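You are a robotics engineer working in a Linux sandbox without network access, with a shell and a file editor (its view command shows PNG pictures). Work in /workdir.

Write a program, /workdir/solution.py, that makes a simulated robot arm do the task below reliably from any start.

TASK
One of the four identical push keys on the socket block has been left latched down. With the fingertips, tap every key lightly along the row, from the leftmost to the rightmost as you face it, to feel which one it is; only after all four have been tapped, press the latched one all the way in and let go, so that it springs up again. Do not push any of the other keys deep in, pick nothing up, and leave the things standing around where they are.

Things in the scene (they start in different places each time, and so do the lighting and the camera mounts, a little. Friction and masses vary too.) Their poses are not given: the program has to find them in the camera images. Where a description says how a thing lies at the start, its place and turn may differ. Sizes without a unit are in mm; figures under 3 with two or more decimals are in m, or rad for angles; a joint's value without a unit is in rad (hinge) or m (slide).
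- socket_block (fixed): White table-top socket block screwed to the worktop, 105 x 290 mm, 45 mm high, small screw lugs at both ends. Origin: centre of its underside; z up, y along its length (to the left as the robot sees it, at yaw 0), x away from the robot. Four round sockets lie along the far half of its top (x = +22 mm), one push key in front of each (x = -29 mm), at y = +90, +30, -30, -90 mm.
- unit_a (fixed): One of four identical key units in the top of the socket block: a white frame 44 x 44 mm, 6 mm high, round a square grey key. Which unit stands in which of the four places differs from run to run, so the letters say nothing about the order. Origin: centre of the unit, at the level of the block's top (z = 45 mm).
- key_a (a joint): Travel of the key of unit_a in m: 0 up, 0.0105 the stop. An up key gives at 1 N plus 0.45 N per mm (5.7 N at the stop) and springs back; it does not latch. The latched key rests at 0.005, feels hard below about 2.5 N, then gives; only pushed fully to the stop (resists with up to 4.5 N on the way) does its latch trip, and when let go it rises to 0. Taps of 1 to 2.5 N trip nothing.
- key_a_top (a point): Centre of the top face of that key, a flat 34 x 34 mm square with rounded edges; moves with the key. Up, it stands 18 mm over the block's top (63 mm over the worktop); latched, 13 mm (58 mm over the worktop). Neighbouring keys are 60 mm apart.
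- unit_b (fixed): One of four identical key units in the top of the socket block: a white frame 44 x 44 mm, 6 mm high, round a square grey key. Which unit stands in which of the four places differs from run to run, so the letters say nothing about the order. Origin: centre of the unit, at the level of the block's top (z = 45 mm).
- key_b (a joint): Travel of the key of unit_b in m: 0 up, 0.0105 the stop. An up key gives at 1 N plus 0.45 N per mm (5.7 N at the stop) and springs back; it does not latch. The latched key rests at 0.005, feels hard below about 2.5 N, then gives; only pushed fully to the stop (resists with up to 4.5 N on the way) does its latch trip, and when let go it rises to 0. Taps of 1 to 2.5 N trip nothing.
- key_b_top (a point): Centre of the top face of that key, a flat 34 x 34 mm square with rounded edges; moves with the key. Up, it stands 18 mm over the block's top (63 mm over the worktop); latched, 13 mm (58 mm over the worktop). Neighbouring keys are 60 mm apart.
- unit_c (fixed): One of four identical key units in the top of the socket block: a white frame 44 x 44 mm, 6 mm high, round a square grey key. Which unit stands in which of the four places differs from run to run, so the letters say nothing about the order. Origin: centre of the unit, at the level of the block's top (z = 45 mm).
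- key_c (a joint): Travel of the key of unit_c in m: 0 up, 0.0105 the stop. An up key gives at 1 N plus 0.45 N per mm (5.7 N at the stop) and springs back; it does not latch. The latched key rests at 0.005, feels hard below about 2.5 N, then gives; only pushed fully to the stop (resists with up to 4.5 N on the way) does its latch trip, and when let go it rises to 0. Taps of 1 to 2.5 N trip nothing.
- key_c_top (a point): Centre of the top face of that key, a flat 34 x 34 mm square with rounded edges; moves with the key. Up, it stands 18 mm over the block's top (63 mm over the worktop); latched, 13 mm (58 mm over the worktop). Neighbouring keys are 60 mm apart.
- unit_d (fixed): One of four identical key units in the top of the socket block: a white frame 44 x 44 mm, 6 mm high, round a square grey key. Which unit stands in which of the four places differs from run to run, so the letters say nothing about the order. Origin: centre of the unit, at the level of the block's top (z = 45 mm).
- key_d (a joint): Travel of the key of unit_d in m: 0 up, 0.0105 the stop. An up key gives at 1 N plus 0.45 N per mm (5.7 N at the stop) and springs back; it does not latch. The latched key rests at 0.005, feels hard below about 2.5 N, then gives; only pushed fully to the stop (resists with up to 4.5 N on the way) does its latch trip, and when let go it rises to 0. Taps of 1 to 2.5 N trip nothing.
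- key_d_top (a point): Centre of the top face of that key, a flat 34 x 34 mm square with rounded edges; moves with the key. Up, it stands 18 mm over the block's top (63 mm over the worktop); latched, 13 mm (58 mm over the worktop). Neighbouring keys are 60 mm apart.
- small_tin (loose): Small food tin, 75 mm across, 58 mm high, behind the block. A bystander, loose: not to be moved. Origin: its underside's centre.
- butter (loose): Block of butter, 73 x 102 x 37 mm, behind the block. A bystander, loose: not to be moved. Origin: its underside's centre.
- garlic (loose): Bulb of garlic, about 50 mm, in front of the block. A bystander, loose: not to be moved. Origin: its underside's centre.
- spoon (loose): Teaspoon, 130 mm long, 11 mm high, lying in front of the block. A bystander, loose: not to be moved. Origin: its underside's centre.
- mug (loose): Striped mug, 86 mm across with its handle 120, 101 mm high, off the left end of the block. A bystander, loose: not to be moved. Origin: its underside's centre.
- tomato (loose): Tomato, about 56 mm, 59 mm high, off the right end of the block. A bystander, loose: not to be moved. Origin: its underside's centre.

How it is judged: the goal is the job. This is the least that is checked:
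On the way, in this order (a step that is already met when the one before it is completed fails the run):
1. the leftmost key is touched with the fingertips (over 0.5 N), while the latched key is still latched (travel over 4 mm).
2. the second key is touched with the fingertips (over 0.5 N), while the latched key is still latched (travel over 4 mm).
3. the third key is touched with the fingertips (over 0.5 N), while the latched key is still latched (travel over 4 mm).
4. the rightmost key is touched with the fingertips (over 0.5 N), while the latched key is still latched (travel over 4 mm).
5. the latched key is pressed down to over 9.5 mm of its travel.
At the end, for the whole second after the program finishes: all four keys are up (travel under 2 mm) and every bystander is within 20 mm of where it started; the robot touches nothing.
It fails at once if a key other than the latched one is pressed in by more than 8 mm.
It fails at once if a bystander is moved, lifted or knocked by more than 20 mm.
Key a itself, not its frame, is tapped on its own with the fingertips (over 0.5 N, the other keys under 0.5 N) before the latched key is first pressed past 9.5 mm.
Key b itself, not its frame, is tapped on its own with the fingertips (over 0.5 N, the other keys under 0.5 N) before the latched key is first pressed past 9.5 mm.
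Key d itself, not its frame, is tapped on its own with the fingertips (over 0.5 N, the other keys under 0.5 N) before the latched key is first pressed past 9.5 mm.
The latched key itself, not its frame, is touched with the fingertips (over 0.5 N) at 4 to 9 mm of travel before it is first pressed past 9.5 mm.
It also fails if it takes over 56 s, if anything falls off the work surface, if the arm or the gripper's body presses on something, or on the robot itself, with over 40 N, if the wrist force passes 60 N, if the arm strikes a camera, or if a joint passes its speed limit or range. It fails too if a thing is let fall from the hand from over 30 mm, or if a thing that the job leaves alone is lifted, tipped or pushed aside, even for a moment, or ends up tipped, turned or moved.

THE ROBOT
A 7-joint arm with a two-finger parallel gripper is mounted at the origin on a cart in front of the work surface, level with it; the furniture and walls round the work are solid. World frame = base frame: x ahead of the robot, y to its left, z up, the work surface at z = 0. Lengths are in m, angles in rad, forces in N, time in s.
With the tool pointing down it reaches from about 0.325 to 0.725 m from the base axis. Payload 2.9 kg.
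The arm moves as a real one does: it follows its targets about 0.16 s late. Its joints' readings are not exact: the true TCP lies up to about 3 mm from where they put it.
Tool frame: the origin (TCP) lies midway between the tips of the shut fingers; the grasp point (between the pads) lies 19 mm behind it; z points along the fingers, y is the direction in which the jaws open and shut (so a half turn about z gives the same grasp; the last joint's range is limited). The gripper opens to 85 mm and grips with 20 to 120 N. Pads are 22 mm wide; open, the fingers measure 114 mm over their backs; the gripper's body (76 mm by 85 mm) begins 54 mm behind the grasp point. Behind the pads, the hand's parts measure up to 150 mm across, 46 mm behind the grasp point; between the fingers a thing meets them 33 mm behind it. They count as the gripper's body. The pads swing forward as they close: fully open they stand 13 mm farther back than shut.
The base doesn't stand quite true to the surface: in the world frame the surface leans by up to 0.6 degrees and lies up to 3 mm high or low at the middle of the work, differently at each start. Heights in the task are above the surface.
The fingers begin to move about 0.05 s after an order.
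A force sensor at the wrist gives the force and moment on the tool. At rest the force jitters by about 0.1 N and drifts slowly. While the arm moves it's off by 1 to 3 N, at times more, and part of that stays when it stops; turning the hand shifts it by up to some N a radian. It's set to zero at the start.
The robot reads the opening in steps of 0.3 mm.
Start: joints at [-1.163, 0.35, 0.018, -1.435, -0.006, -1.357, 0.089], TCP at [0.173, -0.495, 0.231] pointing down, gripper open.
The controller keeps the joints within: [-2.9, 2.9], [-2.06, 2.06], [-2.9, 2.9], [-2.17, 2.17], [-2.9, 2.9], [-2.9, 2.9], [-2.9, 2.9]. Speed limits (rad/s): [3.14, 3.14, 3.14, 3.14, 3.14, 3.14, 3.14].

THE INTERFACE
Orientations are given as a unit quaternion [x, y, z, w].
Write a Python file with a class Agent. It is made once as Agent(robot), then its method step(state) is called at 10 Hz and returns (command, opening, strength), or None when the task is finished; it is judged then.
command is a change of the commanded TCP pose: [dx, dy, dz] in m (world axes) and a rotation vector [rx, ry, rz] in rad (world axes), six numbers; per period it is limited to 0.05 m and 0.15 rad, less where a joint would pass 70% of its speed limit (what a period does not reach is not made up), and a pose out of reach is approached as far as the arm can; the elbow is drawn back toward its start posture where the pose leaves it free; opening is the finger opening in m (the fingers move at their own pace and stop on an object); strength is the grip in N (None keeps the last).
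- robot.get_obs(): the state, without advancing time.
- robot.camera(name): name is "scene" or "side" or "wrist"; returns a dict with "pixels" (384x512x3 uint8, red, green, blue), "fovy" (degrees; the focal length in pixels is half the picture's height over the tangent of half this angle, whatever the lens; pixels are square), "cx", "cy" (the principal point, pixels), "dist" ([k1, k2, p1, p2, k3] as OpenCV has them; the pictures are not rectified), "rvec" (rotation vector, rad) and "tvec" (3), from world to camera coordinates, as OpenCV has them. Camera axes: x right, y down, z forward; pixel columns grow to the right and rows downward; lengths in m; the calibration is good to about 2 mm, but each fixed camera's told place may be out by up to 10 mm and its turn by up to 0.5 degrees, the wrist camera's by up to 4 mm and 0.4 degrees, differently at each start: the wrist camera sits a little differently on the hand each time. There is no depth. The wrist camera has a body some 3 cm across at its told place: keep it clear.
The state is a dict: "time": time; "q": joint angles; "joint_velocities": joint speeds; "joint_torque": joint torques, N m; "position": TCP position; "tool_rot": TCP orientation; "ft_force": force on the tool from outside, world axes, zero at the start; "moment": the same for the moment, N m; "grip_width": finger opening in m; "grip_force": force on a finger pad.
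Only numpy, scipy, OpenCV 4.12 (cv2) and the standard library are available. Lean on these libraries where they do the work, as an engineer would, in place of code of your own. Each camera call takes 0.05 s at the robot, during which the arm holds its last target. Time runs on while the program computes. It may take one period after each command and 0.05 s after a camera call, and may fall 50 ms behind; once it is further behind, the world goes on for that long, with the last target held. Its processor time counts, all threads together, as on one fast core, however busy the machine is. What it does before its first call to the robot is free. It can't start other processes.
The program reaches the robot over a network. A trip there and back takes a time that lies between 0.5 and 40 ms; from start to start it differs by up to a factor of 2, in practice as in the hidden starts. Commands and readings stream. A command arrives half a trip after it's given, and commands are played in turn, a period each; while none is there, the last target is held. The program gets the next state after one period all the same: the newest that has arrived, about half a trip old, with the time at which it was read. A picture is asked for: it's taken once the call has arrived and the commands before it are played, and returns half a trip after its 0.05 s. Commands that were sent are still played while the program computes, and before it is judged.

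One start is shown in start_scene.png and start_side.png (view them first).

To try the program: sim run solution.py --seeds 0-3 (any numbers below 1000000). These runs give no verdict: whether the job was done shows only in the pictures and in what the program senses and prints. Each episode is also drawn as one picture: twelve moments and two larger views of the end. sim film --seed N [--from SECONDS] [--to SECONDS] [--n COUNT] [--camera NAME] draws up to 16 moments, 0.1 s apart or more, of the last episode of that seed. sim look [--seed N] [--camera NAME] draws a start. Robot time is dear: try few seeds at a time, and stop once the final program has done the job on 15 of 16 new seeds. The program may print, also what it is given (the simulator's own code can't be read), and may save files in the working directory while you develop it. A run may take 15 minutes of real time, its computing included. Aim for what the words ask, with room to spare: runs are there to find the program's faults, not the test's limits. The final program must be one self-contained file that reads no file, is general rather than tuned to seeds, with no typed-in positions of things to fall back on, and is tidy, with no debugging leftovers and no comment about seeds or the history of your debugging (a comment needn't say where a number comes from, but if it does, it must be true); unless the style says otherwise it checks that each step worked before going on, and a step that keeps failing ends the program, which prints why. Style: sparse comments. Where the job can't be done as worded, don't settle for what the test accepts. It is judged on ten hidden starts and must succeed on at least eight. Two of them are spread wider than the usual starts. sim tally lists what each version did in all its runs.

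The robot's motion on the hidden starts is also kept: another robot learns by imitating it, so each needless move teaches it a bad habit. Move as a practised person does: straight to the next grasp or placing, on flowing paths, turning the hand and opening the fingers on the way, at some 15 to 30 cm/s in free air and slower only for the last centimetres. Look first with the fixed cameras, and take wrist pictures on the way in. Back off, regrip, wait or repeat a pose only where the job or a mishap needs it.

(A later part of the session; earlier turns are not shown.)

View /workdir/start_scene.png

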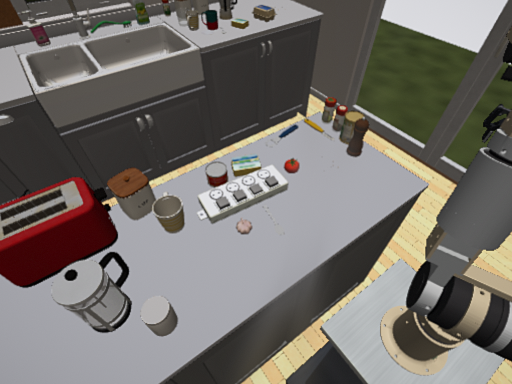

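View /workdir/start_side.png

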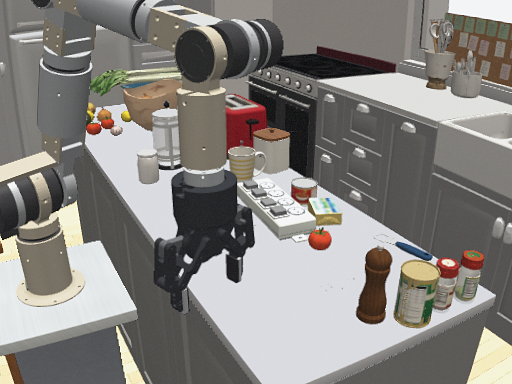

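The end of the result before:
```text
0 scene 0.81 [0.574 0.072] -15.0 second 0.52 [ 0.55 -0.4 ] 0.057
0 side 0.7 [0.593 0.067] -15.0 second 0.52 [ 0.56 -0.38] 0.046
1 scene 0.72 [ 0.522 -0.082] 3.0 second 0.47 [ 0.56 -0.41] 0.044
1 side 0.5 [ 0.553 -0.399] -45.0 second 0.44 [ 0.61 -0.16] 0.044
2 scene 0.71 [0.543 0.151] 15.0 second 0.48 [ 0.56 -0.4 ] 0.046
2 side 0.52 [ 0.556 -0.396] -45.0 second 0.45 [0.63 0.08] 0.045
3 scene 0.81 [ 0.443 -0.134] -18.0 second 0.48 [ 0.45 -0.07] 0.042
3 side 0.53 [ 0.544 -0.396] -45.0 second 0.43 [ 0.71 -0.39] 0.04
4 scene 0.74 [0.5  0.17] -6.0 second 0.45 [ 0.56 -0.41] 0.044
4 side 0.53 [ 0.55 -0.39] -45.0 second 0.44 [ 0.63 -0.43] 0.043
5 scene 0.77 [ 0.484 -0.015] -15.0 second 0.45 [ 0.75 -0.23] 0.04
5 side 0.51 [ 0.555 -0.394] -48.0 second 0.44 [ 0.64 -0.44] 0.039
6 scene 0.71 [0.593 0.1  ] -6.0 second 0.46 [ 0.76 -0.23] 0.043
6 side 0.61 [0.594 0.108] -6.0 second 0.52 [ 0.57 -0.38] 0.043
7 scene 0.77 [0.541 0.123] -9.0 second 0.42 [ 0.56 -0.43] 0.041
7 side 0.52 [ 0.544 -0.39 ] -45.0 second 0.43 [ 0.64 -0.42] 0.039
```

```bash
cd /workdir; cat vis.py > probe.py; cat >> probe.py <<'E'

import pickle, os
class Agent:
    def __init__(s, robot):
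        s.r=robot; s.g=s.run(); s.log=[]; s.pics=[]; s.tag=''
    def step(s, st):
        s.st=st
        c=next(s.g,None)
        s.log.append((st,getattr(s,'p',None).copy(),s.tag))
        if c is None:
            pickle.dump((s.log,s.pics),open(f'/workdir/data/probe_{abs(int(s.log[0][0]["q"][0]*1e7))%10000}.pkl','wb')); return None
        return c,0.0,20
    def to(s,p,R=None):
        R=s.R if R is None else R
        c=np.r_[p-s.p,(R*s.R.inv()).as_rotvec()]; s.p=np.array(p); s.R=R; return c
    def move(s,p,T,R=None,pic=()):
        p0,R0=s.p,s.R; rv=np.zeros(3) if R is None else (R*R0.inv()).as_rotvec()
        n=int(T*10)
        for i in range(1,n+1):
            u=i/n;u=u*u*(3-2*u)
            yield s.to(p0+(p-p0)*u,Rotation.from_rotvec(rv*u)*R0)
            if i in pic: s.pics.append((s.r.camera('wrist'),s.st))
    def run(s):
        s.p=s.st['position'].copy(); s.R=Rotation.from_quat(s.st['tool_rot'])
        _,c,yaw=find_row(s.r.camera('scene'))[0]
        D=lambda y:Rotation.from_euler('xz',[np.pi,y])
        s.tag='in'
        yield from s.move(np.r_[c,0.16],3.2,D(yaw),pic=(22,25,28))
        for i in range(5): yield s.to(s.p)
        cam=s.r.camera('wrist'); s.pics.append((cam,s.st))
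        t=row_template(.002);out=[]
        for y in yaw+np.radians(np.arange(-4,4.1,1)):
            view,m=top_view(cam,c,y,(.07,.17),.002)
            _,b,_,(cc,r)=cv2.minMaxLoc(cv2.matchTemplate(view,t,cv2.TM_CCOEFF_NORMED))
            out.append((b,m@[cc+t.shape[1]//2,r+t.shape[0]//2,1],y))
        b,c2,yaw2=max(out,key=lambda o:o[0]); print(c,yaw,b,c2,yaw2)
        for k,v in enumerate((.005,.005,.01,.01)):
            xy=c2+KEY_Y[k]*np.array([-np.sin(yaw2),np.cos(yaw2)])
            s.tag=f'mv{k}'
            yield from s.move(np.r_[xy,0.075],1.2 if k==0 else .7,D(yaw2))
            s.tag=f'dn{k}'; F=[]
            while s.p[2]>0.05:
                yield s.to(s.p-[0,0,v/10]); F.append(s.st['ft_force'][2])
                if len(F)>5 and F[-1]-np.median(F[3:6])>1.2: break
            s.tag=f'hold{k}'
            for i in range(6): yield s.to(s.p)
            s.pics.append((s.r.camera('wrist'),s.st))
            s.tag=f'up{k}'
            yield from s.move(np.r_[xy,0.075],.5)
E
sim run probe.py --seeds 0-1; ls data pics
```

```text
seed 0: ran (23.86 s)
  peaks (forces smoothed over 0.04 s; joint_speed as a share of its limit): {'wrist_N': 16.38, 'joint_speed': 0.14}
  printed:
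    [ 0.44349389 -0.13362802] -0.3141592653589793 0.8660102486610413 [ 0.45172907 -0.13405439] -0.296705972839036
seed 1: ran (23.76 s)
  peaks (forces smoothed over 0.04 s; joint_speed as a share of its limit): {'wrist_N': 8.36, 'joint_speed': 0.2}
  printed:
    [0.54260441 0.15123923] 0.2617993877991494 0.8553875088691711 [0.54260441 0.15123923] 0.2617993877991494
seed 0 drawn, picture: /workdir/pics/film_10_0.png
seed 1 drawn, picture: /workdir/pics/film_10_1.png
2 run
data:
cap0.pkl
cap1.pkl
cap2.pkl
cap3.pkl
cap4.pkl
cap5.pkl
cap6.pkl
cap7.pkl
probe_1583.pkl
probe_2268.pkl

pics:
film_10_0.png
film_10_1.png
look_1.png
look_2.png
look_3.png
look_4.png
```

```bash
cd /workdir; python3 -c "import matplotlib" ; cat > pl.py <<'E'
import pickle,glob,cv2,numpy as np
rows=[]
for f in sorted(glob.glob('data/probe*')):
    log,pics=pickle.load(open(f,'rb')); print(f)
    rows.append(np.hstack([p[0]['pixels'] for p in pics[:4]]));rows.append(np.hstack([p[0]['pixels'] for p in pics[4:]]))
    for st,p,tag in log:
        print(f"{st['time']:.2f} {tag} c{p[2]*1e3:.1f} z{st['position'][2]*1e3:.2f} e{np.round((st['position']-p)[:2]*1e3,1)} F{np.round(st['ft_force'],2)}")
cv2.imwrite('a.png',np.vstack(rows)[...,::-1])
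E
python3 pl.py
```

View /workdir/a.png

View /workdir/pics/film_10_0.png

```text
data/probe_1583.pkl
0.00 in c228.4 z228.56 e[-0.8 -1. ] F[0. 0. 0.]
0.15 in c227.8 z228.71 e[-3.1 -4.1] F[-0.01  0.1  -0.12]
0.25 in c226.9 z229.38 e[-6.6 -8.9] F[-0.14 -0.13 -0.24]
0.35 in c225.6 z230.75 e[-10.9 -15.1] F[-0.14 -0.11  0.46]
0.45 in c224.1 z230.15 e[-14.3 -19.5] F[ 0.15 -0.14  0.17]
0.55 in c222.2 z229.08 e[-17.6 -23.4] F[-0.42 -0.03 -0.64]
0.65 in c220.2 z227.72 e[-20.2 -27. ] F[-0.48  0.49  0.14]
0.75 in c217.8 z226.00 e[-21.8 -30. ] F[-1.04 -0.5   0.32]
0.85 in c215.3 z224.05 e[-23.5 -32.9] F[-0.03 -0.75  0.12]
0.95 in c212.7 z221.85 e[-25.2 -35.4] F[-0.59 -0.67 -0.46]
1.05 in c209.8 z219.46 e[-26.7 -37.7] F[-0.31  0.06  0.05]
1.15 in c206.9 z216.90 e[-28.1 -39.7] F[ 0.12 -0.03 -0.14]
1.25 in c203.8 z214.14 e[-29.3 -41.4] F[-0.53 -0.07  0.05]
1.35 in c200.7 z211.24 e[-30.2 -42.7] F[-0.65  0.48 -1.06]
1.45 in c197.5 z208.29 e[-31.  -43.8] F[-0.33 -0.78 -0.17]
1.55 in c194.3 z205.25 e[-31.5 -44.4] F[-0.45  0.52  0.02]
1.65 in c191.1 z202.11 e[-31.7 -44.8] F[0.05 0.64 0.46]
1.75 in c187.9 z198.97 e[-31.7 -44.8] F[-0.31  0.68 -0.48]
1.85 in c184.8 z195.82 e[-31.4 -44.5] F[ 0.16 -0.17 -0.45]
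1.95 in c181.7 z192.63 e[-30.9 -43.7] F[ 0.63  0.13 -0.53]
2.05 in c178.7 z189.49 e[-29.9 -42.2] F[0.61 0.13 0.  ]
2.15 in c175.9 z186.48 e[-28.4 -40.2] F[-0.8   0.61 -0.67]
2.25 in c173.2 z184.43 e[-26.5 -37.4] F[-0.11 -0.03  0.43]
2.40 in c170.7 z182.32 e[-22.2 -31.4] F[-0.59 -0.24 -0.44]
2.50 in c168.4 z179.24 e[-23.3 -33.1] F[-0.73 -0.26 -0.42]
2.60 in c166.3 z175.56 e[-23.1 -32. ] F[-0.66 -0.57 -0.29]
2.75 in c164.5 z170.63 e[-19.9 -24.7] F[-0.36  0.28 -0.53]
2.85 in c162.9 z168.44 e[-20.7 -24.8] F[-0.59 -0.68  0.15]
2.95 in c161.7 z167.22 e[-17.6 -22.6] F[-0.01  0.13  0.32]
3.11 in c160.8 z165.65 e[-11.4 -15.1] F[-0.16  0.02 -0.19]
3.21 in c160.2 z164.75 e[ -9.2 -13. ] F[-0.73 -0.56 -0.18]
3.31 in c160.0 z163.86 e[-5.5 -7.8] F[-0.1  -0.45 -0.4 ]
3.41 in c160.0 z163.22 e[-2.8 -4.4] F[-0.9  -0.11 -0.08]
3.51 in c160.0 z162.94 e[-1.4 -3.2] F[-0.54  0.36 -0.26]
3.61 in c160.0 z162.89 e[-1.  -3.2] F[-0.8   0.24 -0.39]
3.71 in c160.0 z162.94 e[-0.9 -3.7] F[-0.74 -0.21 -0.22]
3.81 in c160.0 z162.87 e[-0.8 -3.2] F[-0.65  0.   -0.38]
3.91 mv0 c158.3 z162.80 e[-1.4 -4.7] F[-0.52  0.08 -0.27]
4.06 mv0 c153.7 z162.61 e[-3.3 -8.9] F[-0.82  0.03  0.19]
4.16 mv0 c146.7 z161.47 e[ -5.2 -14.7] F[-0.59 -0.61 -0.05]
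4.26 mv0 c138.0 z159.16 e[ -6. -21.] F[-0.28 -0.61  0.31]
4.36 mv0 c128.0 z154.17 e[ -6.8 -26.6] F[-0.56 -0.32 -0.33]
4.46 mv0 c117.5 z145.63 e[ -9.5 -30.4] F[-0.08  0.01 -0.35]
4.56 mv0 c107.0 z135.89 e[-11.  -30.5] F[-0.19  0.52 -0.6 ]
4.66 mv0 c97.0 z125.61 e[-10.3 -27.9] F[-0.24 -0.72 -0.25]
4.76 mv0 c88.3 z115.20 e[ -9.3 -23.7] F[-0.58 -0.55 -0.05]
4.86 mv0 c81.3 z105.16 e[ -8.  -19.1] F[ 0.02  0.13 -0.34]
4.96 mv0 c76.7 z96.01 e[ -6.9 -16.5] F[-0.47  0.05 -0.1 ]
5.06 mv0 c75.0 z88.38 e[ -4.7 -11.5] F[-0.3  -0.27 -0.55]
5.16 dn0 c74.5 z82.80 e[-2.6 -6.6] F[-1.11 -0.2  -0.93]
5.26 dn0 c74.0 z79.60 e[-1.5 -4.1] F[-0.35 -0.16 -0.04]
5.36 dn0 c73.5 z77.92 e[-1.3 -3.7] F[-0.46  0.18  0.  ]
5.46 dn0 c73.0 z76.95 e[-1.4 -4. ] F[-0.48 -0.49  0.07]
5.56 dn0 c72.5 z75.99 e[-1.9 -3.4] F[-0.32 -0.01  0.11]
5.66 dn0 c72.0 z75.16 e[-2.3 -3. ] F[-0.33  0.03 -0.07]
5.76 dn0 c71.5 z74.36 e[-2.7 -2.8] F[-0.31 -0.17 -0.04]
5.86 dn0 c71.0 z74.12 e[-2.2 -2.6] F[-0.29  0.04 -0.04]
5.96 dn0 c70.5 z73.98 e[-1.6 -2.5] F[-0.3   0.01 -0.13]
6.06 dn0 c70.0 z73.67 e[-1.2 -2.5] F[-0.33  0.07 -0.09]
6.16 dn0 c69.5 z73.30 e[-1.  -2.4] F[-0.45  0.14 -0.14]
6.26 dn0 c69.0 z72.85 e[-0.9 -2.4] F[-0.46 -0.03 -0.18]
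6.36 dn0 c68.5 z72.42 e[-0.8 -2.4] F[-0.32  0.07 -0.2 ]
6.46 dn0 c68.0 z71.94 e[-0.7 -2.4] F[-0.38  0.03 -0.17]
6.56 dn0 c67.5 z71.44 e[-0.7 -2.4] F[-0.58 -0.16 -0.15]
6.66 dn0 c67.0 z70.94 e[-0.7 -2.4] F[-0.29  0.18  0.01]
6.76 dn0 c66.5 z70.46 e[-0.7 -2.4] F[-0.5   0.16  0.04]
6.86 dn0 c66.0 z69.95 e[-0.7 -2.4] F[-0.58  0.17 -0.04]
6.96 dn0 c65.5 z69.46 e[-0.7 -2.4] F[-0.65  0.19 -0.01]
7.06 dn0 c65.0 z68.97 e[-0.7 -2.4] F[-0.6   0.14 -0.05]
7.16 dn0 c64.5 z68.48 e[-0.7 -2.4] F[-0.53  0.37  0.22]
7.26 dn0 c64.0 z67.97 e[-0.7 -2.4] F[-0.55  0.27 -0.14]
7.36 dn0 c63.5 z67.46 e[-0.7 -2.4] F[-0.39  0.04 -0.09]
7.46 dn0 c63.0 z66.97 e[-0.7 -2.4] F[-0.48  0.11 -0.08]
7.56 dn0 c62.5 z66.46 e[-0.7 -2.4] F[-0.21  0.11 -0.11]
7.66 dn0 c62.0 z65.96 e[-0.7 -2.4] F[-0.27  0.17 -0.14]
7.76 dn0 c61.5 z65.48 e[-0.7 -2.4] F[-0.22  0.29 -0.12]
7.86 dn0 c61.0 z64.96 e[-0.7 -2.4] F[-0.13  0.14  0.03]
7.96 dn0 c60.5 z64.46 e[-0.7 -2.4] F[-0.28  0.14 -0.09]
8.06 dn0 c60.0 z63.99 e[-0.7 -2.4] F[-0.15  0.2  -0.14]
8.16 dn0 c59.5 z63.56 e[-0.7 -2.4] F[-0.54  0.21  0.84]
8.26 dn0 c59.0 z63.09 e[-0.6 -2.4] F[-0.43  0.13  1.15]
8.36 hold0 c59.0 z62.57 e[-0.7 -2.4] F[-0.8  -0.11  1.45]
8.46 hold0 c59.0 z62.11 e[-0.7 -2.4] F[-0.84  0.21  1.65]
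8.56 hold0 c59.0 z61.89 e[-0.7 -2.4] F[-0.75  0.23  1.78]
8.66 hold0 c59.0 z61.87 e[-0.6 -2.4] F[-1.07  0.24  2.32]
8.76 hold0 c59.0 z61.87 e[-0.6 -2.4] F[-1.11  0.37  2.83]
8.86 hold0 c59.0 z61.87 e[-0.6 -2.4] F[-1.26  0.3   3.1 ]
8.96 up0 c60.7 z61.88 e[-0.6 -2.4] F[-1.3   0.37  3.62]
9.11 up0 c64.6 z61.88 e[-0.6 -2.4] F[-1.49  0.2   2.44]
9.21 up0 c69.4 z62.13 e[-0.3 -2.4] F[-1.4  -0.25  1.06]
9.31 up0 c73.3 z63.37 e[-0.4 -2.4] F[-0.2  -0.26  0.61]
9.41 up0 c75.0 z66.94 e[-0.7 -2.4] F[-0.79 -0.04  0.18]
9.51 mv1 c75.0 z71.71 e[0.4 0.7] F[-0.47  0.02 -0.2 ]
9.61 mv1 c75.0 z75.04 e[2.9 8.7] F[-0.06 -0.13  0.5 ]
9.71 mv1 c75.0 z76.60 e[ 5.8 18.7] F[-0.59  0.38 -0.3 ]
9.81 mv1 c75.0 z77.87 e[ 8.8 25.2] F[-0.36  0.21  0.02]
9.91 mv1 c75.0 z79.19 e[10.9 26.5] F[-0.34  0.59  0.  ]
10.01 mv1 c75.0 z79.10 e[ 9.5 23.1] F[-1.02  0.57 -0.87]
10.11 mv1 c75.0 z78.57 e[ 5.7 14.9] F[-0.32 -0.22 -0.01]
10.21 dn1 c74.5 z78.21 e[2.1 5. ] F[-1.09  0.15 -0.28]
10.31 dn1 c74.0 z77.98 e[-0.5 -3.6] F[-0.48 -1.91  0.01]
10.41 dn1 c73.5 z77.58 e[-1.5 -3.9] F[-0.58  0.38 -0.25]
10.51 dn1 c73.0 z77.42 e[-0.6 -1.5] F[-0.48 -0.01 -0.09]
10.61 dn1 c72.5 z77.26 e[-0.  -0.1] F[-0.23  0.23 -0.06]
10.71 dn1 c72.0 z77.09 e[-0.3 -1.8] F[-0.41 -0.29  0.2 ]
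10.81 dn1 c71.5 z77.01 e[-0.2 -2.1] F[-0.53 -0.1   0.21]
10.91 dn1 c71.0 z76.86 e[ 0. -2.] F[-0.27  0.01  0.14]
11.01 dn1 c70.5 z76.11 e[ 0.  -1.8] F[-0.42 -0.01 -0.04]
11.11 dn1 c70.0 z75.03 e[-0.1 -1.4] F[-0.58 -0.14 -0.23]
11.21 dn1 c69.5 z74.04 e[-0.2 -1.2] F[-0.69 -0.   -0.31]
11.31 dn1 c69.0 z73.26 e[-0.4 -1.4] F[-0.76 -0.21 -0.18]
11.41 dn1 c68.5 z72.62 e[-0.5 -1.8] F[-0.57 -0.26 -0.31]
11.51 dn1 c68.0 z72.04 e[-0.6 -2.2] F[-0.58 -0.   -0.37]
11.61 dn1 c67.5 z71.50 e[-0.6 -2.2] F[-0.72  0.02 -0.06]
11.71 dn1 c67.0 z70.97 e[-0.7 -2.3] F[-0.52  0.01  0.07]
11.81 dn1 c66.5 z70.47 e[-0.7 -2.4] F[-0.46  0.   -0.04]
11.91 dn1 c66.0 z69.98 e[-0.7 -2.5] F[-0.25 -0.02  0.05]
12.01 dn1 c65.5 z69.47 e[-0.7 -2.6] F[-0.27 -0.16 -0.31]
12.11 dn1 c65.0 z68.99 e[-0.7 -2.6] F[-0.24 -0.05 -0.07]
12.21 dn1 c64.5 z68.46 e[-0.8 -2.7] F[-0.41 -0.07 -0.02]
12.31 dn1 c64.0 z67.97 e[-0.8 -2.8] F[-0.47  0.12 -0.04]
12.41 dn1 c63.5 z67.48 e[-0.8 -2.9] F[-0.69  0.23 -0.09]
12.51 dn1 c63.0 z66.98 e[-0.8 -2.9] F[-0.37  0.35 -0.09]
12.61 dn1 c62.5 z66.48 e[-0.8 -3. ] F[-0.38  0.25  0.04]
12.71 dn1 c62.0 z65.97 e[-0.8 -3.1] F[-0.36 -0.04  0.06]
12.81 dn1 c61.5 z65.47 e[-0.8 -2.8] F[-0.19  0.46  0.01]
12.91 dn1 c61.0 z64.96 e[-0.7 -2.6] F[-0.3   0.03 -0.01]
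13.01 dn1 c60.5 z64.48 e[-0.7 -2.5] F[-0.13 -0.15  0.14]
13.11 dn1 c60.0 z63.98 e[-0.7 -2.4] F[-0.19  0.15  0.06]
13.21 dn1 c59.5 z63.45 e[-0.7 -2.4] F[-0.22 -0.05  0.15]
13.31 dn1 c59.0 z62.97 e[-0.7 -2.4] F[-0.34 -0.14 -0.01]
13.41 dn1 c58.5 z62.46 e[-0.7 -2.4] F[-0.53 -0.09  0.05]
13.51 dn1 c58.0 z61.97 e[-0.7 -2.4] F[-0.66  0.14  0.1 ]
13.61 dn1 c57.5 z61.48 e[-0.7 -2.4] F[-0.55  0.07  0.08]
13.71 dn1 c57.0 z61.01 e[-0.6 -2.4] F[-0.58 -0.13  0.05]
13.81 dn1 c56.5 z60.48 e[-0.7 -2.4] F[-0.63 -0.08  0.07]
13.91 dn1 c56.0 z59.98 e[-0.7 -2.4] F[-0.57  0.02  0.22]
14.01 dn1 c55.5 z59.47 e[-0.7 -2.4] F[-0.67  0.12  0.21]
14.11 dn1 c55.0 z58.97 e[-0.7 -2.4] F[-0.6   0.19  0.22]
14.21 hold1 c55.0 z58.63 e[-0.7 -2.4] F[-0.98  0.37  2.27]
14.31 hold1 c55.0 z58.26 e[-0.6 -2.4] F[-1.2   0.45  2.47]
14.41 hold1 c55.0 z58.01 e[-0.7 -2.4] F[-1.19  0.39  2.56]
14.51 hold1 c55.0 z57.88 e[-0.6 -2.4] F[-1.18  0.45  2.71]
14.61 hold1 c55.0 z57.81 e[-0.6 -2.4] F[-1.22  0.29  2.64]
14.71 hold1 c55.0 z57.78 e[-0.7 -2.4] F[-1.14  0.31  2.6 ]
14.81 up1 c57.1 z57.75 e[-0.7 -2.4] F[-1.05  0.38  2.63]
14.96 up1 c62.0 z57.74 e[-0.7 -2.4] F[-1.12  0.41  2.61]
15.06 up1 c68.0 z57.80 e[-0.7 -2.4] F[-0.41  0.38  2.59]
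15.16 up1 c72.9 z58.91 e[-2.  -2.1] F[-0.18 -0.03  0.01]
15.26 up1 c75.0 z63.63 e[-4.6 -1.6] F[-0.73 -0.12 -0.48]
15.36 mv2 c75.0 z70.05 e[-1.8  1.4] F[-0.24 -0.32 -0.18]
15.46 mv2 c75.0 z74.23 e[1.6 9.4] F[-0.33  0.31  0.36]
15.56 mv2 c75.0 z76.16 e[ 5.1 19.3] F[-0.3   0.09  0.  ]
15.66 mv2 c75.0 z76.99 e[ 7.2 25.1] F[ 0.57  0.16 -0.42]
15.76 mv2 c75.0 z77.40 e[ 7.9 26.2] F[ 0.36  0.35 -0.2 ]
15.86 mv2 c75.0 z77.76 e[ 7.1 22.7] F[-0.25  0.32 -0.3 ]
15.96 mv2 c75.0 z78.23 e[ 4.8 14.7] F[-0.28  0.2  -0.27]
16.06 dn2 c74.0 z78.74 e[1.9 4.8] F[ 0.   -0.33  0.09]
16.16 dn2 c73.0 z79.05 e[-0.9 -3.6] F[-0.69 -1.87 -0.03]
16.26 dn2 c72.0 z78.93 e[-1.1 -4. ] F[-0.5  -0.13 -0.56]
16.36 dn2 c71.0 z78.38 e[-0.6 -2. ] F[-0.85 -0.24  0.11]
16.46 dn2 c70.0 z77.22 e[ 0.8 -0.6] F[-0.19  0.45  0.15]
16.56 dn2 c69.0 z76.05 e[ 0.9 -2.1] F[-0.54 -0.15 -0.14]
16.66 dn2 c68.0 z75.02 e[ 1.5 -2.5] F[-0.5   0.17  0.01]
16.76 dn2 c67.0 z73.48 e[ 1.1 -2.3] F[-0.64  0.33 -0.11]
16.86 dn2 c66.0 z71.94 e[ 0.4 -2.3] F[-0.26 -0.08  0.06]
16.96 dn2 c65.0 z70.61 e[-0.  -2.3] F[-0.45 -0.35 -0.11]
17.06 dn2 c64.0 z69.43 e[-0.3 -2.3] F[-0.26 -0.18  0.3 ]
17.16 dn2 c63.0 z68.33 e[-0.5 -2.3] F[-0.52  0.1   0.33]
17.26 dn2 c62.0 z67.26 e[-0.5 -2.2] F[-0.47 -0.12  0.1 ]
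17.36 dn2 c61.0 z66.21 e[-0.6 -2.2] F[-0.57 -0.29 -0.05]
17.46 dn2 c60.0 z65.23 e[-0.6 -2.1] F[-0.54 -0.27 -0.16]
17.56 dn2 c59.0 z64.20 e[-0.6 -2.1] F[-0.71 -0.25 -0.49]
17.66 dn2 c58.0 z63.21 e[-0.6 -2.1] F[-0.84 -0.02  0.47]
17.76 dn2 c57.0 z62.31 e[-0.6 -2.1] F[-1.07  0.09  0.96]
17.86 hold2 c57.0 z61.34 e[-0.6 -2.1] F[-0.91  0.44  1.37]
17.96 hold2 c57.0 z61.22 e[-0.6 -2.1] F[-2.87  1.47  9.43]
18.06 hold2 c57.0 z61.21 e[-0.6 -2.1] F[-3.35  1.95 11.25]
18.16 hold2 c57.0 z61.22 e[-0.6 -2.1] F[-3.95  2.1  11.92]
18.26 hold2 c57.0 z61.18 e[-0.6 -2.1] F[-4.01  2.17 13.97]
18.36 hold2 c57.0 z61.18 e[-0.6 -2.1] F[-4.18  2.51 14.65]
18.46 up2 c58.9 z61.18 e[-0.6 -2.1] F[-4.43  2.5  15.01]
18.61 up2 c63.3 z61.16 e[-0.6 -2.1] F[-4.71  2.47 15.53]
18.71 up2 c68.7 z61.18 e[-0.6 -2.1] F[-4.62  2.85 15.62]
18.81 up2 c73.1 z61.29 e[-0.6 -2.1] F[-0.06  0.47  2.8 ]
18.91 up2 c75.0 z63.60 e[-3.  -1.5] F[ 0.17 -0.26 -0.3 ]
19.01 mv3 c75.0 z68.91 e[-2.5  1.8] F[-0.85 -0.28 -0.27]
19.11 mv3 c75.0 z73.39 e[1.2 9.3] F[-0.43  0.07  0.3 ]
19.21 mv3 c75.0 z75.64 e[ 4.7 18.1] F[-0.54  0.65  0.28]
19.31 mv3 c75.0 z76.65 e[ 7.3 24.7] F[-0.96  0.28 -0.32]
19.41 mv3 c75.0 z77.97 e[ 8.6 26.6] F[-0.38  0.32 -0.53]
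19.51 mv3 c75.0 z79.72 e[ 7.8 22.4] F[-0.27 -0.22  0.17]
19.61 mv3 c75.0 z80.17 e[ 5.4 14.2] F[-0.21  0.51 -0.44]
19.71 dn3 c74.0 z79.47 e[1.9 4.6] F[-0.58 -0.3   0.06]
19.81 dn3 c73.0 z78.69 e[-1.6 -3.5] F[-0.77 -1.74 -0.26]
19.91 dn3 c72.0 z77.59 e[-2.1 -3.5] F[-0.53  0.05 -0.12]
20.01 dn3 c71.0 z76.69 e[-1.6 -1.9] F[-0.43  0.15 -0.1 ]
20.11 dn3 c70.0 z75.97 e[-0.1 -0.9] F[-0.31 -0.2   0.14]
20.21 dn3 c69.0 z75.19 e[ 0.6 -1.5] F[-0.66  0.01  0.13]
20.31 dn3 c68.0 z74.47 e[ 1.2 -2.1] F[-0.48  0.21 -0.08]
20.41 dn3 c67.0 z73.65 e[ 1.6 -2.7] F[-0.21 -0.05  0.18]
20.51 dn3 c66.0 z72.05 e[ 0.7 -2.5] F[-0.36 -0.07 -0.16]
20.61 dn3 c65.0 z70.68 e[ 0.1 -2.4] F[-0.07  0.11 -0.08]
20.71 dn3 c64.0 z69.49 e[-0.2 -2.3] F[-0.19  0.15 -0.32]
20.81 dn3 c63.0 z68.34 e[-0.4 -2.2] F[-0.61  0.05  0.12]
20.91 dn3 c62.0 z67.25 e[-0.4 -2.1] F[-0.48  0.01 -0.15]
21.01 dn3 c61.0 z66.21 e[-0.5 -2. ] F[-0.63  0.2   0.02]
21.11 dn3 c60.0 z65.18 e[-0.5 -1.9] F[-0.25  0.04  0.25]
21.21 dn3 c59.0 z64.20 e[-0.6 -2.2] F[-0.47 -0.03  0.32]
21.31 dn3 c58.0 z63.22 e[-0.6 -2.2] F[-0.71  0.25 -0.01]
21.41 hold3 c58.0 z62.33 e[-0.6 -2.3] F[-0.66  0.77  1.42]
21.51 hold3 c58.0 z61.48 e[-0.6 -2.3] F[-0.72  0.79  1.28]
21.61 hold3 c58.0 z61.05 e[-0.6 -2.3] F[-0.64  0.8   1.43]
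21.71 hold3 c58.0 z60.97 e[-0.6 -2.3] F[-0.74  1.01  2.55]
21.81 hold3 c58.0 z60.96 e[-0.6 -2.3] F[-0.77  1.16  3.29]
21.91 hold3 c58.0 z60.91 e[-0.6 -2.3] F[-1.21  1.59  4.86]
22.01 up3 c59.8 z60.93 e[-0.6 -2.3] F[-1.35  1.81  5.66]
22.16 up3 c64.0 z60.91 e[-0.6 -2.3] F[-1.7   2.06  6.28]
22.26 up3 c69.0 z60.93 e[-0.6 -2.3] F[-1.79  2.23  6.47]
22.36 up3 c73.2 z61.06 e[-0.8 -2.2] F[1.16 0.49 0.71]
22.46 up3 c75.0 z64.21 e[-3.4 -1.4] F[-0.73  0.51 -0.32]
22.56 up3 c75.0 z69.70 e[-3.1 -1.6] F[-0.39 -0.16  0.17]
data/probe_2268.pkl
0.00 in c230.8 z230.98 e[-1.1 -1.9] F[0. 0. 0.]
0.15 in c230.2 z231.21 e[-4.1 -7.3] F[ 0.07  0.18 -0.11]
0.25 in c229.2 z232.57 e[ -8.4 -15.8] F[-0.05  0.06 -0.62]
0.35 in c227.9 z232.83 e[-12.7 -23.8] F[-0.11 -0.12  0.35]
0.45 in c226.3 z231.28 e[-17.7 -30.7] F[-0.35 -0.04  0.16]
0.55 in c224.4 z229.77 e[-22.4 -37.4] F[-0.02  0.5   0.46]
0.65 in c222.3 z228.14 e[-25.3 -43.5] F[ 0.1   0.1  -0.73]
0.75 in c219.9 z226.55 e[-28.4 -49.5] F[ 0.17  0.34 -1.3 ]
0.85 in c217.3 z224.71 e[-31.2 -55. ] F[-0.47 -0.48 -0.24]
0.95 in c214.5 z222.55 e[-33.7 -59.8] F[ 0.11  0.1  -0.01]
1.05 in c211.6 z220.21 e[-35.8 -64.1] F[-0.75 -0.28  0.82]
1.15 in c208.5 z217.60 e[-37.6 -67.7] F[-0.92 -0.52 -1.17]
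1.25 in c205.4 z214.84 e[-39.  -70.7] F[0.14 0.13 0.17]
1.35 in c202.1 z211.92 e[-40.3 -73.3] F[-0.02  0.07  0.42]
1.45 in c198.8 z208.89 e[-41.2 -75.3] F[ 1.31  0.89 -0.45]
1.55 in c195.5 z205.74 e[-41.8 -76.7] F[0.05 0.78 0.14]
1.65 in c192.2 z202.49 e[-42.1 -77.4] F[-0.48  1.48 -0.36]
1.75 in c188.9 z199.14 e[-41.9 -77.2] F[-0.22  0.58 -0.57]
1.85 in c185.6 z197.28 e[-41.6 -76.8] F[0.63 0.76 2.17]
1.95 in c182.5 z194.18 e[-41.6 -74.9] F[ 1.51  0.97 -0.29]
2.05 in c179.4 z189.16 e[-43.8 -71.4] F[-0.07  0.61 -0.06]
2.15 in c176.5 z185.98 e[-42.7 -67.8] F[ 0.79  2.3  -0.44]
2.25 in c173.7 z183.03 e[-41.4 -65.3] F[ 1.55  0.99 -0.59]
2.40 in c171.1 z179.32 e[-34.8 -54.1] F[0.34 0.06 0.88]
2.50 in c168.7 z177.08 e[-35.2 -58.6] F[0.5  0.83 0.23]
2.60 in c166.6 z174.61 e[-33.1 -59.4] F[-0.07 -0.12  0.31]
2.75 in c164.7 z171.60 e[-26.8 -42.8] F[0.02 0.4  0.9 ]
2.85 in c163.1 z169.88 e[-25.7 -39.8] F[0.52 0.8  0.14]
2.95 in c161.8 z168.02 e[-22.6 -37.4] F[-0.64  0.14  0.19]
3.11 in c160.8 z165.61 e[-16.  -23.8] F[ 0.46  0.01 -0.23]
3.21 in c160.2 z164.05 e[-12.7 -18.3] F[ 0.97  0.17 -0.95]
3.31 in c160.0 z162.45 e[ -8.2 -10.5] F[ 0.08  1.14 -0.23]
3.41 in c160.0 z161.25 e[-4.4 -3.4] F[0.58 0.96 0.18]
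3.51 in c160.0 z160.68 e[-1.8 -1.2] F[ 0.12  0.96 -0.14]
3.61 in c160.0 z160.65 e[-0.1 -1.3] F[ 0.77  0.4  -0.28]
3.71 in c160.0 z160.52 e[ 0.  -0.8] F[ 0.41  0.78 -0.41]
3.81 in c160.0 z160.41 e[-0.1 -0.3] F[ 0.22  0.82 -0.4 ]
3.91 mv0 c158.3 z160.39 e[ 0.3 -1.8] F[ 0.11  0.81 -0.17]
4.06 mv0 c153.7 z160.18 e[ 1.2 -6.2] F[ 0.42  0.85 -0.1 ]
4.16 mv0 c146.7 z158.91 e[  2.1 -12.6] F[0.18 0.56 0.07]
4.26 mv0 c138.0 z156.42 e[  5.  -19.2] F[ 0.17 -0.03  0.18]
4.36 mv0 c128.0 z152.02 e[  9.1 -25.3] F[ 1.4  -0.61  1.04]
4.46 mv0 c117.5 z143.48 e[  8.7 -26.6] F[0.18 0.62 0.34]
4.56 mv0 c107.0 z133.77 e[  8.1 -26.6] F[0.66 0.52 0.57]
4.66 mv0 c97.0 z123.36 e[  7.4 -25.7] F[ 0.8   0.17 -0.13]
4.76 mv0 c88.3 z112.87 e[  6.5 -23.6] F[0.49 0.11 0.16]
4.86 mv0 c81.3 z102.70 e[  5.1 -19.8] F[0.51 0.82 0.07]
4.96 mv0 c76.7 z93.54 e[  3.2 -13.8] F[-0.37 -0.13 -0.26]
5.06 mv0 c75.0 z85.90 e[ 0.2 -5.1] F[-0.99  0.91 -0.21]
5.16 dn0 c74.5 z80.33 e[-1.1  2.5] F[-0.13  1.24  0.09]
5.26 dn0 c74.0 z77.21 e[-0.2  1.5] F[ 0.29  0.95 -0.41]
5.36 dn0 c73.5 z75.29 e[-0.7  1. ] F[0.17 0.5  0.08]
5.46 dn0 c73.0 z74.06 e[-1.1  0.3] F[0.17 0.46 0.13]
5.56 dn0 c72.5 z73.00 e[-1.7 -0.3] F[0.55 0.52 0.2 ]
5.66 dn0 c72.0 z72.09 e[-2.3 -0.5] F[-0.25  0.54 -0.07]
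5.76 dn0 c71.5 z72.10 e[-1.6 -0.2] F[0.02 0.63 0.1 ]
5.86 dn0 c71.0 z71.98 e[-1.1  0.1] F[0.12 0.4  0.06]
5.96 dn0 c70.5 z71.71 e[-0.8  0.3] F[-0.08  0.55  0.05]
6.06 dn0 c70.0 z71.35 e[-0.6  0.4] F[0.04 0.4  0.15]
6.16 dn0 c69.5 z70.93 e[-0.5  0.5] F[ 0.13  0.57 -0.02]
6.26 dn0 c69.0 z70.45 e[-0.4  0.5] F[-0.14  0.71  0.1 ]
6.36 dn0 c68.5 z70.04 e[-0.4  0.5] F[-0.16  0.69 -0.04]
6.46 dn0 c68.0 z69.53 e[-0.4  0.5] F[-0.24  0.64  0.02]
6.56 dn0 c67.5 z69.03 e[-0.3  0.6] F[0.12 0.62 0.05]
6.66 dn0 c67.0 z68.53 e[-0.3  0.5] F[0.05 0.6  0.02]
6.76 dn0 c66.5 z68.04 e[-0.3  0.6] F[0.12 0.64 0.2 ]
6.86 dn0 c66.0 z67.55 e[-0.3  0.5] F[0.24 0.93 0.06]
6.96 dn0 c65.5 z67.04 e[-0.4  0.6] F[0.12 0.88 0.16]
7.06 dn0 c65.0 z66.55 e[-0.3  0.5] F[0.38 0.63 0.01]
7.16 dn0 c64.5 z66.05 e[-0.3  0.5] F[ 0.2   0.72 -0.04]
7.26 dn0 c64.0 z65.55 e[-0.3  0.5] F[0.16 0.46 0.04]
7.36 dn0 c63.5 z65.06 e[-0.3  0.5] F[-0.06  0.43  0.27]
7.46 dn0 c63.0 z64.55 e[-0.3  0.5] F[0.12 0.43 0.31]
7.56 dn0 c62.5 z64.06 e[-0.3  0.6] F[-0.01  0.45  0.12]
7.66 dn0 c62.0 z63.57 e[-0.3  0.6] F[-0.09  0.4   0.26]
7.76 dn0 c61.5 z63.09 e[-0.3  0.6] F[0.25 0.3  0.34]
7.86 dn0 c61.0 z62.54 e[-0.3  0.5] F[0.23 0.51 0.15]
7.96 dn0 c60.5 z62.05 e[-0.3  0.5] F[0.35 0.44 0.18]
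8.06 dn0 c60.0 z61.56 e[-0.3  0.5] F[0.11 0.67 0.35]
8.16 dn0 c59.5 z61.20 e[-0.3  0.6] F[0.35 0.61 1.1 ]
8.26 dn0 c59.0 z60.72 e[-0.3  0.5] F[0.05 0.52 1.28]
8.36 hold0 c59.0 z60.23 e[-0.3  0.6] F[0.07 0.41 1.47]
8.46 hold0 c59.0 z59.76 e[-0.3  0.5] F[-0.01  0.58  1.65]
8.56 hold0 c59.0 z59.53 e[-0.3  0.5] F[-0.05  0.52  1.75]
8.66 hold0 c59.0 z59.42 e[-0.3  0.6] F[-0.11  0.6   1.91]
8.76 hold0 c59.0 z59.43 e[-0.3  0.6] F[-0.04  0.67  2.24]
8.86 hold0 c59.0 z59.42 e[-0.3  0.5] F[-0.14  0.63  2.29]
8.96 up0 c60.7 z59.43 e[-0.3  0.5] F[-0.16  0.73  2.51]
9.11 up0 c64.6 z59.46 e[-0.3  0.5] F[-0.02  0.48  1.8 ]
9.21 up0 c69.4 z59.86 e[-0.3  0.6] F[-0.41  0.3   1.92]
9.31 up0 c73.3 z60.94 e[-0.3  0.6] F[0.37 0.94 1.02]
9.41 up0 c75.0 z63.25 e[-0.7  0.4] F[-0.13  0.79 -0.65]
9.51 mv1 c75.0 z68.22 e[-1.4  3.7] F[0.18 0.54 0.1 ]
9.61 mv1 c75.0 z71.99 e[-3.3 11.8] F[0.04 0.99 0.33]
9.71 mv1 c75.0 z73.82 e[-6.2 22. ] F[0.1  1.3  0.28]
9.81 mv1 c75.0 z75.37 e[-7.1 29.5] F[0.21 0.66 0.62]
9.91 mv1 c75.0 z76.95 e[-6.  31.3] F[0.2  0.96 0.25]
10.01 mv1 c75.0 z76.69 e[-5.9 27.1] F[0.48 0.73 0.11]
10.11 mv1 c75.0 z76.15 e[-4.2 18.2] F[0.35 0.52 0.44]
10.21 dn1 c74.5 z75.81 e[-1.6  7.6] F[0.46 0.19 0.45]
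10.31 dn1 c74.0 z75.62 e[ 0.9 -1.9] F[ 1.55 -0.61 -0.09]
10.41 dn1 c73.5 z75.24 e[-0. -3.] F[ 0.17 -0.68 -0.06]
10.51 dn1 c73.0 z75.06 e[-0.7  1.8] F[0.67 0.78 0.06]
10.61 dn1 c72.5 z74.79 e[-1.2  3.6] F[ 0.61  0.76 -0.3 ]
10.71 dn1 c72.0 z74.74 e[-0.4  1.6] F[0.33 0.35 0.1 ]
10.81 dn1 c71.5 z74.71 e[0.1 0.7] F[ 0.22  0.44 -0.02]
10.91 dn1 c71.0 z74.55 e[0.1 0.7] F[0.5  0.58 0.06]
11.01 dn1 c70.5 z74.50 e[0.3 0.6] F[ 0.34  0.52 -0.03]
11.11 dn1 c70.0 z73.55 e[0.3 0.4] F[0.29 0.61 0.05]
11.21 dn1 c69.5 z72.32 e[0.1 0.5] F[0.29 0.44 0.18]
11.31 dn1 c69.0 z71.23 e[-0.1  0.5] F[ 0.22  0.55 -0.  ]
11.41 dn1 c68.5 z70.39 e[-0.2  0.5] F[ 0.47  0.46 -0.21]
11.51 dn1 c68.0 z69.71 e[-0.3  0.5] F[ 0.49  0.26 -0.05]
11.61 dn1 c67.5 z69.13 e[-0.3  0.6] F[0.2  0.47 0.02]
11.71 dn1 c67.0 z68.59 e[-0.3  0.6] F[ 0.33  0.29 -0.08]
11.81 dn1 c66.5 z68.06 e[-0.3  0.5] F[ 0.21  0.45 -0.15]
11.91 dn1 c66.0 z67.54 e[-0.3  0.5] F[0.25 0.42 0.06]
12.01 dn1 c65.5 z67.06 e[-0.3  0.5] F[ 0.48  0.12 -0.01]
12.11 dn1 c65.0 z66.56 e[-0.3  0.5] F[ 0.28  0.24 -0.09]
12.21 dn1 c64.5 z66.07 e[-0.3  0.5] F[0.29 0.46 0.14]
12.31 dn1 c64.0 z65.56 e[-0.3  0.5] F[0.31 0.45 0.12]
12.41 dn1 c63.5 z65.07 e[-0.3  0.5] F[0.13 0.32 0.29]
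12.51 dn1 c63.0 z64.53 e[-0.3  0.6] F[0.11 0.49 0.5 ]
12.61 dn1 c62.5 z64.06 e[-0.3  0.6] F[0.16 0.63 0.41]
12.71 dn1 c62.0 z63.54 e[-0.3  0.5] F[0.13 0.49 0.64]
12.81 dn1 c61.5 z63.03 e[-0.3  0.5] F[0.03 0.69 0.31]
12.91 dn1 c61.0 z62.56 e[-0.3  0.5] F[0.27 0.61 0.22]
13.01 dn1 c60.5 z62.06 e[-0.3  0.5] F[0.14 0.32 0.36]
13.11 dn1 c60.0 z61.54 e[-0.3  0.5] F[0.17 0.72 0.36]
13.21 dn1 c59.5 z61.05 e[-0.3  0.6] F[0.13 0.51 0.51]
13.31 dn1 c59.0 z60.54 e[-0.3  0.5] F[0.34 0.67 0.27]
13.41 dn1 c58.5 z60.04 e[-0.3  0.6] F[0.2  0.41 0.18]
13.51 dn1 c58.0 z59.54 e[-0.3  0.5] F[0.22 0.68 0.48]
13.61 dn1 c57.5 z59.05 e[-0.3  0.6] F[0.39 0.5  0.21]
13.71 dn1 c57.0 z58.53 e[-0.3  0.5] F[0.25 0.6  0.09]
13.81 dn1 c56.5 z58.05 e[-0.3  0.6] F[ 0.44  0.55 -0.06]
13.91 dn1 c56.0 z57.54 e[-0.3  0.5] F[ 0.34  0.63 -0.05]
14.01 dn1 c55.5 z57.06 e[-0.3  0.5] F[ 0.34  0.62 -0.07]
14.11 dn1 c55.0 z56.56 e[-0.3  0.5] F[0.26 0.63 0.27]
14.21 hold1 c55.0 z56.38 e[-0.3  0.6] F[0.21 0.62 2.27]
14.31 hold1 c55.0 z56.05 e[-0.3  0.5] F[-0.57  0.49  2.4 ]
14.41 hold1 c55.0 z55.64 e[-0.3  0.6] F[-0.31  0.6   2.41]
14.51 hold1 c55.0 z55.53 e[-0.3  0.5] F[-0.27  0.62  2.45]
14.61 hold1 c55.0 z55.40 e[-0.3  0.6] F[-0.18  0.47  2.6 ]
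14.71 hold1 c55.0 z55.37 e[-0.3  0.6] F[-0.06  0.48  2.55]
14.81 up1 c57.1 z55.31 e[-0.3  0.5] F[-0.03  0.52  2.5 ]
14.96 up1 c62.0 z55.33 e[-0.3  0.6] F[0.01 0.66 2.54]
15.06 up1 c68.0 z55.31 e[-0.4  0.5] F[0.41 0.79 2.53]
15.16 up1 c72.9 z55.79 e[-1.1  0.3] F[2.3  1.51 1.56]
15.26 up1 c75.0 z59.95 e[-4.2 -1.2] F[ 0.02  0.77 -0.86]
15.36 mv2 c75.0 z66.63 e[-3.5  2.7] F[0.68 0.14 0.28]
15.46 mv2 c75.0 z71.29 e[-4.8 11.7] F[0.27 0.42 0.28]
15.56 mv2 c75.0 z73.43 e[-7.4 23.2] F[-0.07  1.38 -0.02]
15.66 mv2 c75.0 z74.37 e[-8.6 29.2] F[-0.28  1.33 -0.28]
15.76 mv2 c75.0 z74.88 e[-8.5 30.4] F[ 0.26  1.49 -0.68]
15.86 mv2 c75.0 z75.13 e[-7.4 26.6] F[-0.32  0.42  0.02]
15.96 mv2 c75.0 z75.18 e[-5.2 17.9] F[0.23 0.31 0.42]
16.06 dn2 c74.0 z75.51 e[-2.2  7.1] F[-0.01 -0.27 -0.56]
16.16 dn2 c73.0 z75.88 e[ 0.1 -2.4] F[ 0.43 -0.92 -0.04]
16.26 dn2 c72.0 z75.70 e[ 0.2 -1.6] F[ 0.41  1.21 -0.37]
16.36 dn2 c71.0 z75.70 e[-0.5  1.7] F[-0.1   0.6  -0.49]
16.46 dn2 c70.0 z75.73 e[0.1 2.6] F[ 0.26  0.07 -0.41]
16.56 dn2 c69.0 z75.55 e[1.4 0.5] F[ 0.2   0.72 -0.19]
16.66 dn2 c68.0 z74.06 e[ 2.1 -0.8] F[0.06 0.47 0.16]
16.76 dn2 c67.0 z72.28 e[ 2.1 -1.2] F[0.15 0.46 0.24]
16.86 dn2 c66.0 z70.16 e[ 1.2 -0.9] F[ 0.3   0.68 -0.2 ]
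16.96 dn2 c65.0 z68.52 e[ 0.6 -0.7] F[0.26 0.49 0.25]
17.06 dn2 c64.0 z67.17 e[ 0.3 -0.6] F[0.11 0.29 0.1 ]
17.16 dn2 c63.0 z65.97 e[-0.  -0.1] F[0.26 0.8  0.21]
17.26 dn2 c62.0 z64.86 e[-0.2  0.4] F[ 0.02  0.46 -0.04]
17.36 dn2 c61.0 z63.80 e[-0.4  0.7] F[ 0.38  0.4  -0.21]
17.46 dn2 c60.0 z62.78 e[-0.4  0.9] F[0.37 0.54 0.18]
17.56 dn2 c59.0 z61.74 e[-0.5  1. ] F[ 0.22  0.66 -0.1 ]
17.66 dn2 c58.0 z60.90 e[-0.5  1. ] F[-0.2   0.84  0.85]
17.76 hold2 c58.0 z59.99 e[-0.5  1.1] F[-0.16  0.57  1.33]
17.86 hold2 c58.0 z59.27 e[-0.5  1. ] F[-0.37  0.75  3.06]
17.96 hold2 c58.0 z59.22 e[-0.5  1. ] F[-1.49  0.56  5.96]
18.06 hold2 c58.0 z59.22 e[-0.5  1. ] F[-1.99  0.36  6.63]
18.16 hold2 c58.0 z59.24 e[-0.5  1. ] F[-2.11  0.19  6.5 ]
18.26 hold2 c58.0 z59.26 e[-0.5  1. ] F[-2.01  0.27  6.59]
18.36 up2 c59.8 z59.22 e[-0.5  1. ] F[-2.12  0.31  6.55]
18.51 up2 c64.0 z59.24 e[-0.5  1. ] F[-2.68 -0.18  6.65]
18.61 up2 c69.0 z59.23 e[-0.5  1. ] F[-2.58 -0.35  6.61]
18.71 up2 c73.2 z59.27 e[-0.5  1.1] F[0.58 0.26 4.52]
18.81 up2 c75.0 z60.69 e[-2.6  0.6] F[0.96 0.62 0.37]
18.91 mv3 c75.0 z65.86 e[-3.8  3.9] F[ 0.3   0.07 -0.04]
19.01 mv3 c75.0 z70.53 e[-4.9 12.6] F[0.16 0.38 0.18]
19.11 mv3 c75.0 z72.95 e[-7.3 24.3] F[ 0.13  0.29 -0.21]
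19.21 mv3 c75.0 z74.10 e[-8.6 31.3] F[-0.01  0.37  0.11]
19.31 mv3 c75.0 z75.11 e[-8.4 32.3] F[ 0.55  0.71 -0.18]
19.41 mv3 c75.0 z76.50 e[-6.9 28.3] F[ 0.29  0.07 -0.09]
19.51 mv3 c75.0 z78.16 e[-4.1 18.6] F[0.38 0.83 0.03]
19.61 dn3 c74.0 z78.44 e[-1.2  6.6] F[-0.01  0.42  0.15]
19.71 dn3 c73.0 z77.51 e[ 0.  -3.3] F[ 0.04 -1.5   0.2 ]
19.81 dn3 c72.0 z75.83 e[-1.  -1.7] F[ 0.99 -0.34 -0.33]
19.91 dn3 c71.0 z74.64 e[-1.8  1.5] F[0.09 0.58 0.03]
20.01 dn3 c70.0 z73.65 e[-0.9  2.3] F[ 0.25 -0.29  0.02]
20.11 dn3 c69.0 z72.80 e[0.2 0.2] F[ 0.02  0.8  -0.26]
20.21 dn3 c68.0 z72.08 e[ 1.1 -0.9] F[0.09 0.73 0.11]
20.31 dn3 c67.0 z71.30 e[ 1.8 -1.3] F[ 0.15  0.47 -0.27]
20.41 dn3 c66.0 z69.87 e[ 1.3 -1.1] F[ 0.14  0.73 -0.27]
20.51 dn3 c65.0 z68.40 e[ 0.7 -0.8] F[ 0.49  0.58 -0.  ]
20.61 dn3 c64.0 z67.10 e[ 0.3 -0.7] F[0.2  0.11 0.04]
20.71 dn3 c63.0 z65.95 e[-0.  -0.4] F[0.35 0.26 0.31]
20.81 dn3 c62.0 z64.86 e[-0.2  0.2] F[0.09 0.15 0.29]
20.91 dn3 c61.0 z63.79 e[-0.3  0.6] F[-0.03  0.15 -0.09]
21.01 dn3 c60.0 z62.78 e[-0.4  0.9] F[0.32 0.65 0.14]
21.11 dn3 c59.0 z61.78 e[-0.4  0.8] F[0.3  0.35 0.11]
21.21 dn3 c58.0 z60.91 e[-0.3  0.8] F[0.27 0.41 0.83]
21.31 hold3 c58.0 z59.98 e[-0.3  0.8] F[0.   0.53 1.31]
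21.41 hold3 c58.0 z59.15 e[-0.4  0.8] F[-0.51  0.62  4.83]
21.51 hold3 c58.0 z59.12 e[-0.3  0.8] F[-1.65  0.38  5.41]
21.61 hold3 c58.0 z59.10 e[-0.4  0.8] F[-1.92  0.23  6.11]
21.71 hold3 c58.0 z59.09 e[-0.4  0.8] F[-2.02  0.15  6.04]
21.81 hold3 c58.0 z59.11 e[-0.3  0.8] F[-1.98  0.1   7.91]
21.91 up3 c59.8 z59.08 e[-0.4  0.8] F[-2.06  0.09  7.9 ]
22.06 up3 c64.0 z59.10 e[-0.3  0.8] F[-2.21 -0.    7.97]
22.16 up3 c69.0 z59.10 e[-0.3  0.8] F[-2.23 -0.12  8.18]
22.26 up3 c73.2 z59.11 e[-0.4  0.8] F[0.8  0.26 5.95]
22.36 up3 c75.0 z60.21 e[-2.4  0.7] F[0.93 0.28 0.51]
22.46 up3 c75.0 z65.32 e[-3.   0.9] F[ 0.51  0.23 -0.05]
Traceback (most recent call last):
  File "<string>", line 1, in <module>
    import matplotlib
ModuleNotFoundError: No module named 'matplotlib'
```

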